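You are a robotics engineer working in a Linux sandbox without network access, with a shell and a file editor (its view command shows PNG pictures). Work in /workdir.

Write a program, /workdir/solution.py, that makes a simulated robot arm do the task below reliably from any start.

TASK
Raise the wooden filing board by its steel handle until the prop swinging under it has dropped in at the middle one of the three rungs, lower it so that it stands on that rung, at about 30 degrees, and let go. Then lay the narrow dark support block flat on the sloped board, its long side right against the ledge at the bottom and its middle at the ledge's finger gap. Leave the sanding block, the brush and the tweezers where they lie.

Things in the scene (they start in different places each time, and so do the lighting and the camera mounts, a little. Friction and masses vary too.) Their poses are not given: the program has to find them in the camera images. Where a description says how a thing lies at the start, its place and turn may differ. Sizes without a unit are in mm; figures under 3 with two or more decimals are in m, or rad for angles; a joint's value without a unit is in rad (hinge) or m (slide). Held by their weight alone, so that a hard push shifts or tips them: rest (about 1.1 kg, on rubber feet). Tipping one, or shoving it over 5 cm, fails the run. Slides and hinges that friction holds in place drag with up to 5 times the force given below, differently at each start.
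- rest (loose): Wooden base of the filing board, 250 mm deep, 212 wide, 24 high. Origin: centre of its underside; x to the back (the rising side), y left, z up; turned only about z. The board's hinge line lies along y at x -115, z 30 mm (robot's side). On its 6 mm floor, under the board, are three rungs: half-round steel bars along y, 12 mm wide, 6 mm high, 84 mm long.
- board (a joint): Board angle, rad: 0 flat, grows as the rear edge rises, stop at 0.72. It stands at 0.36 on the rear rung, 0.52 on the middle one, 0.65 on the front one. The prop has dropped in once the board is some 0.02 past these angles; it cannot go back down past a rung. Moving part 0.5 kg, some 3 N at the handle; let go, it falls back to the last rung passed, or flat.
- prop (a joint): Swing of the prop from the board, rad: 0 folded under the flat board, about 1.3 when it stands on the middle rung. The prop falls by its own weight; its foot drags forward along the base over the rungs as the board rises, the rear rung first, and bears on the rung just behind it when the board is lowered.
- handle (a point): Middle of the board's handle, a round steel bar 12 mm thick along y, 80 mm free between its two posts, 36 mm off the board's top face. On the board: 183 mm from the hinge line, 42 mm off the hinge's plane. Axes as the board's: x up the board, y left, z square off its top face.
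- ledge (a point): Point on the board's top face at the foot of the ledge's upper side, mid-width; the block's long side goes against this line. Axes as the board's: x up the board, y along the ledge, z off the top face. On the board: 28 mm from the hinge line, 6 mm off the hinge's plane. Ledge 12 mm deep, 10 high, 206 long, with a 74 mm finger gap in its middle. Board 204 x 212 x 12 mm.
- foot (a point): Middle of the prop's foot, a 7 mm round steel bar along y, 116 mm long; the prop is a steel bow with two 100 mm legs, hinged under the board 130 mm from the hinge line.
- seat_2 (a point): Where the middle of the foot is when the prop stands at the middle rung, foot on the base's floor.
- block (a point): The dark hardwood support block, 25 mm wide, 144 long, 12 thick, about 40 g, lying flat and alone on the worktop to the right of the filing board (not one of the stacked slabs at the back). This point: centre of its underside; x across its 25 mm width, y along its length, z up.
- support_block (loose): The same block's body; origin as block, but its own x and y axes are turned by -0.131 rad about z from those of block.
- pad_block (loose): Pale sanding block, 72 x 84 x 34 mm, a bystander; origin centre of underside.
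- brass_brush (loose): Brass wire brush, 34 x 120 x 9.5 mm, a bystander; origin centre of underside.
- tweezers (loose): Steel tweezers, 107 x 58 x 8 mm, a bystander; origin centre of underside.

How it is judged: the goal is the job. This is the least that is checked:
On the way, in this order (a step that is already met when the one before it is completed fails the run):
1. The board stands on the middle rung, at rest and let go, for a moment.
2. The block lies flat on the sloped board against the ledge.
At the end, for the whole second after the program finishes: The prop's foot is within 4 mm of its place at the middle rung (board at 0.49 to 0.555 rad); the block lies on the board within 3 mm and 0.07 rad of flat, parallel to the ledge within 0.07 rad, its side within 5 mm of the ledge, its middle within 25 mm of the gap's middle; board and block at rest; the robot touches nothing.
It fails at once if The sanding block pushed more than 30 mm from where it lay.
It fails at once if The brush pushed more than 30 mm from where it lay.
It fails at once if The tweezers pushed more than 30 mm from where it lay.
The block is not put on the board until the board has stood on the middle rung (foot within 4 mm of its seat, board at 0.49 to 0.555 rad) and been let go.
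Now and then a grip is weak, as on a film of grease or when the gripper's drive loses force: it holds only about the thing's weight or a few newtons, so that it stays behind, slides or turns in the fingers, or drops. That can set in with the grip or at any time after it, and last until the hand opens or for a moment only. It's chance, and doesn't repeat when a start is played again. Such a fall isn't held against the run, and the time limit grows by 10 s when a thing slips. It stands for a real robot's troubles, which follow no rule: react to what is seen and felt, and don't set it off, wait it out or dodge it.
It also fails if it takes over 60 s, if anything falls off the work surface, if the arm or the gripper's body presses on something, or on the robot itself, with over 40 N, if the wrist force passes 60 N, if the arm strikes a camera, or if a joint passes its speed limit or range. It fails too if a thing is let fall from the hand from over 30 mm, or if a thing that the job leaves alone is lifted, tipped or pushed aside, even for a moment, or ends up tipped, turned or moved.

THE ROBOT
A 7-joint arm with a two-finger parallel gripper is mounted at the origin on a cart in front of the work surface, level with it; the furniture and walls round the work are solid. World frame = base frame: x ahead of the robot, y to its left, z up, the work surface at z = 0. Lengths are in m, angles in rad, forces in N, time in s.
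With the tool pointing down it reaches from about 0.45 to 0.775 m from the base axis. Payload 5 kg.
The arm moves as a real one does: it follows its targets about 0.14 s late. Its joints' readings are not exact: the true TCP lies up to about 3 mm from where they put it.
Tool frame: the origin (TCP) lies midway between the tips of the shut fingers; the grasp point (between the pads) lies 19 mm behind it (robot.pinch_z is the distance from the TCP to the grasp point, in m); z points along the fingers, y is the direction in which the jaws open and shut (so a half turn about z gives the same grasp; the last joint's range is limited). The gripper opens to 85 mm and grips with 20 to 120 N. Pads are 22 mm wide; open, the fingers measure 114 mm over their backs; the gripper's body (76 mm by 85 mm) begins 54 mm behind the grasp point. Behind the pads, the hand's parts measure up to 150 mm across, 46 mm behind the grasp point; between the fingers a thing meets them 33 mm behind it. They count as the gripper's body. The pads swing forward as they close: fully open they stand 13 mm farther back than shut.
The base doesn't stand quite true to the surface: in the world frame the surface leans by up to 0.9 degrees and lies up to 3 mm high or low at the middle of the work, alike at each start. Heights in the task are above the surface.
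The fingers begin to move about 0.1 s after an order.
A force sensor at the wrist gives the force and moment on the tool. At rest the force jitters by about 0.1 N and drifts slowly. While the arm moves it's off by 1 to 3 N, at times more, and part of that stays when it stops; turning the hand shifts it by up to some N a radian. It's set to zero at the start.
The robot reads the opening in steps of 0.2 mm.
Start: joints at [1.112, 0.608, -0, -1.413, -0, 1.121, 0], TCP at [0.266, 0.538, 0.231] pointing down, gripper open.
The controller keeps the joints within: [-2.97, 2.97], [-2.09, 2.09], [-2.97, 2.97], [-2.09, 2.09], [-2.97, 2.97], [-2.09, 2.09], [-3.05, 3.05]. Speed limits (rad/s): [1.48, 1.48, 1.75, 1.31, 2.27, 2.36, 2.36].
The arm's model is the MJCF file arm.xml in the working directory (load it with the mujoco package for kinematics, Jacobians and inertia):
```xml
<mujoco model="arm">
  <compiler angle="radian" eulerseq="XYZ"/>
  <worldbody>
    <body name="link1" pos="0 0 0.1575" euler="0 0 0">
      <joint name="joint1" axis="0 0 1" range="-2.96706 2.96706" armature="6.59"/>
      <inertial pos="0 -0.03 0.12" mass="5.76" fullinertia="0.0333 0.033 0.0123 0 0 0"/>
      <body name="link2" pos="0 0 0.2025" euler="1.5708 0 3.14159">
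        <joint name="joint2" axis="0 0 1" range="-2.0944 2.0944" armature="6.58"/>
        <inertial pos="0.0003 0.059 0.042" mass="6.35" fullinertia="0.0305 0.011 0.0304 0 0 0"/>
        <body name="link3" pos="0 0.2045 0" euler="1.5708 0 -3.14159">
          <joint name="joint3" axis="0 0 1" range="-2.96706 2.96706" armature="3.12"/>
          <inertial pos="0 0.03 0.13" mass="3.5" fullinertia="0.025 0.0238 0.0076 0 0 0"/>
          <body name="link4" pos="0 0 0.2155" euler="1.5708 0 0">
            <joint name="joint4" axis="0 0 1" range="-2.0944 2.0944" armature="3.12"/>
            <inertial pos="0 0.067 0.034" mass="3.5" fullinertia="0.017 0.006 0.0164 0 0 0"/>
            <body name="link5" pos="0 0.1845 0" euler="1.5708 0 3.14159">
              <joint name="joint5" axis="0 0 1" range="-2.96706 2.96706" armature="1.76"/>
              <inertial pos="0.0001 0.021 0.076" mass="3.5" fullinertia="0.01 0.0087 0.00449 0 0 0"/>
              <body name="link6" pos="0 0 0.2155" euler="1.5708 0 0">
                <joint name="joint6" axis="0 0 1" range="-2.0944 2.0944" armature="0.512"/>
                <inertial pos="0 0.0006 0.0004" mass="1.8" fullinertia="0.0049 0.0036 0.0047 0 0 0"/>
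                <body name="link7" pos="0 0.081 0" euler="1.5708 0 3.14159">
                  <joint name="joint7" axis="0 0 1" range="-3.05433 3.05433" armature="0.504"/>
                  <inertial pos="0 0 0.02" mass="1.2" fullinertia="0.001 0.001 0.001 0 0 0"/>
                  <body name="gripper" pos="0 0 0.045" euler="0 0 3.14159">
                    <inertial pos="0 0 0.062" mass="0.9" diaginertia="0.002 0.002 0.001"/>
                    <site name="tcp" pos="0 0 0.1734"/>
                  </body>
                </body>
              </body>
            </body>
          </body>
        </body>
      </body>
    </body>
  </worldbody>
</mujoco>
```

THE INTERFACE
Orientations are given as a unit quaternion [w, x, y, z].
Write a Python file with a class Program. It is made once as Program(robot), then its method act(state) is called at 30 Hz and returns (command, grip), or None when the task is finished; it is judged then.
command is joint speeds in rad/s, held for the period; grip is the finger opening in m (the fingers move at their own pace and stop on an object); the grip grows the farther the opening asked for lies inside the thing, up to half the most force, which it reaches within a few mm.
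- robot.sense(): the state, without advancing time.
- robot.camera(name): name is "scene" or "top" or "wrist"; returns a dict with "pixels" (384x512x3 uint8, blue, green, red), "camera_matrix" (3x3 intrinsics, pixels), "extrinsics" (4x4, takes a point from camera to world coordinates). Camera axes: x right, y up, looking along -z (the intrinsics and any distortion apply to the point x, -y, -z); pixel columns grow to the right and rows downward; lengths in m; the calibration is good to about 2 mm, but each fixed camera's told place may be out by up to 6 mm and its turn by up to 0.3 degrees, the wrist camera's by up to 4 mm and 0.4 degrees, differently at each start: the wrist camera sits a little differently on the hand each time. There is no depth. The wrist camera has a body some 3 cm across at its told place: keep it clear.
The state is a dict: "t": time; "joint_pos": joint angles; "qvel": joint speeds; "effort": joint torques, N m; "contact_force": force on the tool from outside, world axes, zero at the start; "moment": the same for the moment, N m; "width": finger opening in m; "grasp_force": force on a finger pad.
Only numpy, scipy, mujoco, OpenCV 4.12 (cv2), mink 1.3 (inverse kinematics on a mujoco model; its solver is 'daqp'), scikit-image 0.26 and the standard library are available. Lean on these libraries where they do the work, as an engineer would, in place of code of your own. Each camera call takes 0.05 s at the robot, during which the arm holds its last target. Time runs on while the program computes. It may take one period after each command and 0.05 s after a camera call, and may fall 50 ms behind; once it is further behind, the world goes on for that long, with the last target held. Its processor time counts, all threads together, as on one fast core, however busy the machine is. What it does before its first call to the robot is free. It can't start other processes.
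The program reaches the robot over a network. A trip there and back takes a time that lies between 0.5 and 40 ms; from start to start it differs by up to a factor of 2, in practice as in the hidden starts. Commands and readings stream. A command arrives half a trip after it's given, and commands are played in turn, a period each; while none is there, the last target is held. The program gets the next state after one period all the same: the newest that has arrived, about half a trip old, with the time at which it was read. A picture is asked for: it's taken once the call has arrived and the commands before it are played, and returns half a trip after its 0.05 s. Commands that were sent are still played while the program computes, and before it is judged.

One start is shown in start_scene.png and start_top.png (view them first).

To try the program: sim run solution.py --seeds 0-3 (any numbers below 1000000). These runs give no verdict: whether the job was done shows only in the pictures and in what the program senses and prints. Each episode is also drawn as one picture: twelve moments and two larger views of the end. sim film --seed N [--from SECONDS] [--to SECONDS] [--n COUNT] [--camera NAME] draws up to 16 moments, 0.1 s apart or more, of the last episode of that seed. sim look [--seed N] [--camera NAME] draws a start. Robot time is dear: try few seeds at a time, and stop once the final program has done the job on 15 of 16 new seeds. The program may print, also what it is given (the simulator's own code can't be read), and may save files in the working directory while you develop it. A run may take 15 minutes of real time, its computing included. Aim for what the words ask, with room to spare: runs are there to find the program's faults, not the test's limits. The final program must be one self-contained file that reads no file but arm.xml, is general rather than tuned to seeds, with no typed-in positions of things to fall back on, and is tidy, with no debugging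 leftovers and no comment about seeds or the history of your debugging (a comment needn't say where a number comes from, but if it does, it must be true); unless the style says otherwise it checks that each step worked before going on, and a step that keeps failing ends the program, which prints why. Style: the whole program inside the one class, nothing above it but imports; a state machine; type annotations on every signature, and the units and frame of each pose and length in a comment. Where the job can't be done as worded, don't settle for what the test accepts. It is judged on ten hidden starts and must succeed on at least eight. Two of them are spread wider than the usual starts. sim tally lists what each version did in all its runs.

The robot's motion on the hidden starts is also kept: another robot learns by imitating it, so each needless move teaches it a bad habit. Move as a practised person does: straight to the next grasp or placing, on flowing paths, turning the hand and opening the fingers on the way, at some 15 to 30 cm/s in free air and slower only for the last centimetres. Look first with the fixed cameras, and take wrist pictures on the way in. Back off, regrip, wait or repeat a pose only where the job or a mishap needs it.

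View /workdir/start_scene.png

View /workdir/start_top.png

```bash
cd /workdir; ls -la; cat arm.xml | head -5; sim --help; sim run --help; sim look --help; sim film --help; nproc
```

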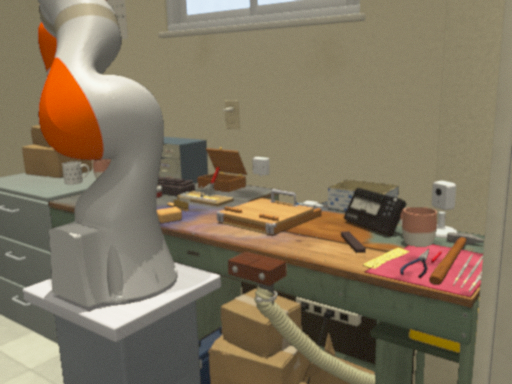

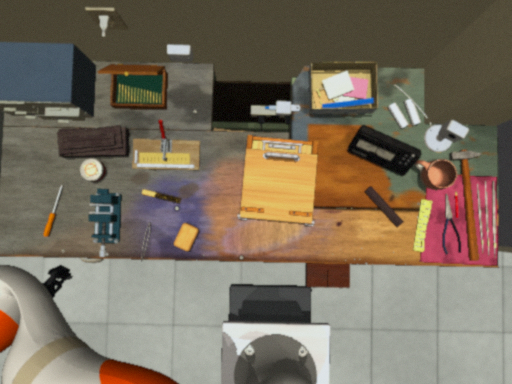

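```text
total 608
drwxr-xr-x  3 agent agent   4096 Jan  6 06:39 .
drwxr-xr-x 23 root  root    4096 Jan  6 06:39 ..
-rw-r--r--  1 agent agent   2247 Jan  1  1970 arm.xml
drwxr-xr-x  2 agent agent   4096 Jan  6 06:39 pics
-rw-r--r--  1 agent agent 298177 Jan  1  1970 start_scene.png
-rw-r--r--  1 agent agent 304681 Jan  1  1970 start_top.png
<mujoco model="arm">
  <compiler angle="radian" eulerseq="XYZ"/>
  <worldbody>
    <body name="link1" pos="0 0 0.1575" euler="0 0 0">
      <joint name="joint1" axis="0 0 1" range="-2.96706 2.96706" armature="6.59"/>
usage: sim [-h] {run,look,film,tally} ...

positional arguments:
  {run,look,film,tally}

options:
  -h, --help            show this help message and exit
usage: sim run [-h] [--seeds SEEDS] [--film] program

positional arguments:
  program

options:
  -h, --help     show this help message and exit
  --seeds SEEDS
  --film
usage: sim look [-h] [--seed SEED] [--camera CAMERA]

options:
  -h, --help       show this help message and exit
  --seed SEED
  --camera CAMERA
usage: sim film [-h] [--seed SEED] [--from START] [--to STOP] [--n N]
                [--camera CAMERA]

options:
  -h, --help       show this help message and exit
  --seed SEED
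  --from START
  --to STOP
  --n N
  --camera CAMERA
4
```

```bash
cd /workdir; sim look --seed 1; sim look --seed 2 --camera top; sim look --seed 2 --camera wrist; ls pics; sim tally
```

```text
picture: /workdir/pics/look_1.png
picture: /workdir/pics/look_2.png
picture: /workdir/pics/look_3.png
look_1.png
look_2.png
look_3.png
no runs yet
```

View /workdir/pics/look_1.png

View /workdir/pics/look_2.png

View /workdir/pics/look_3.png

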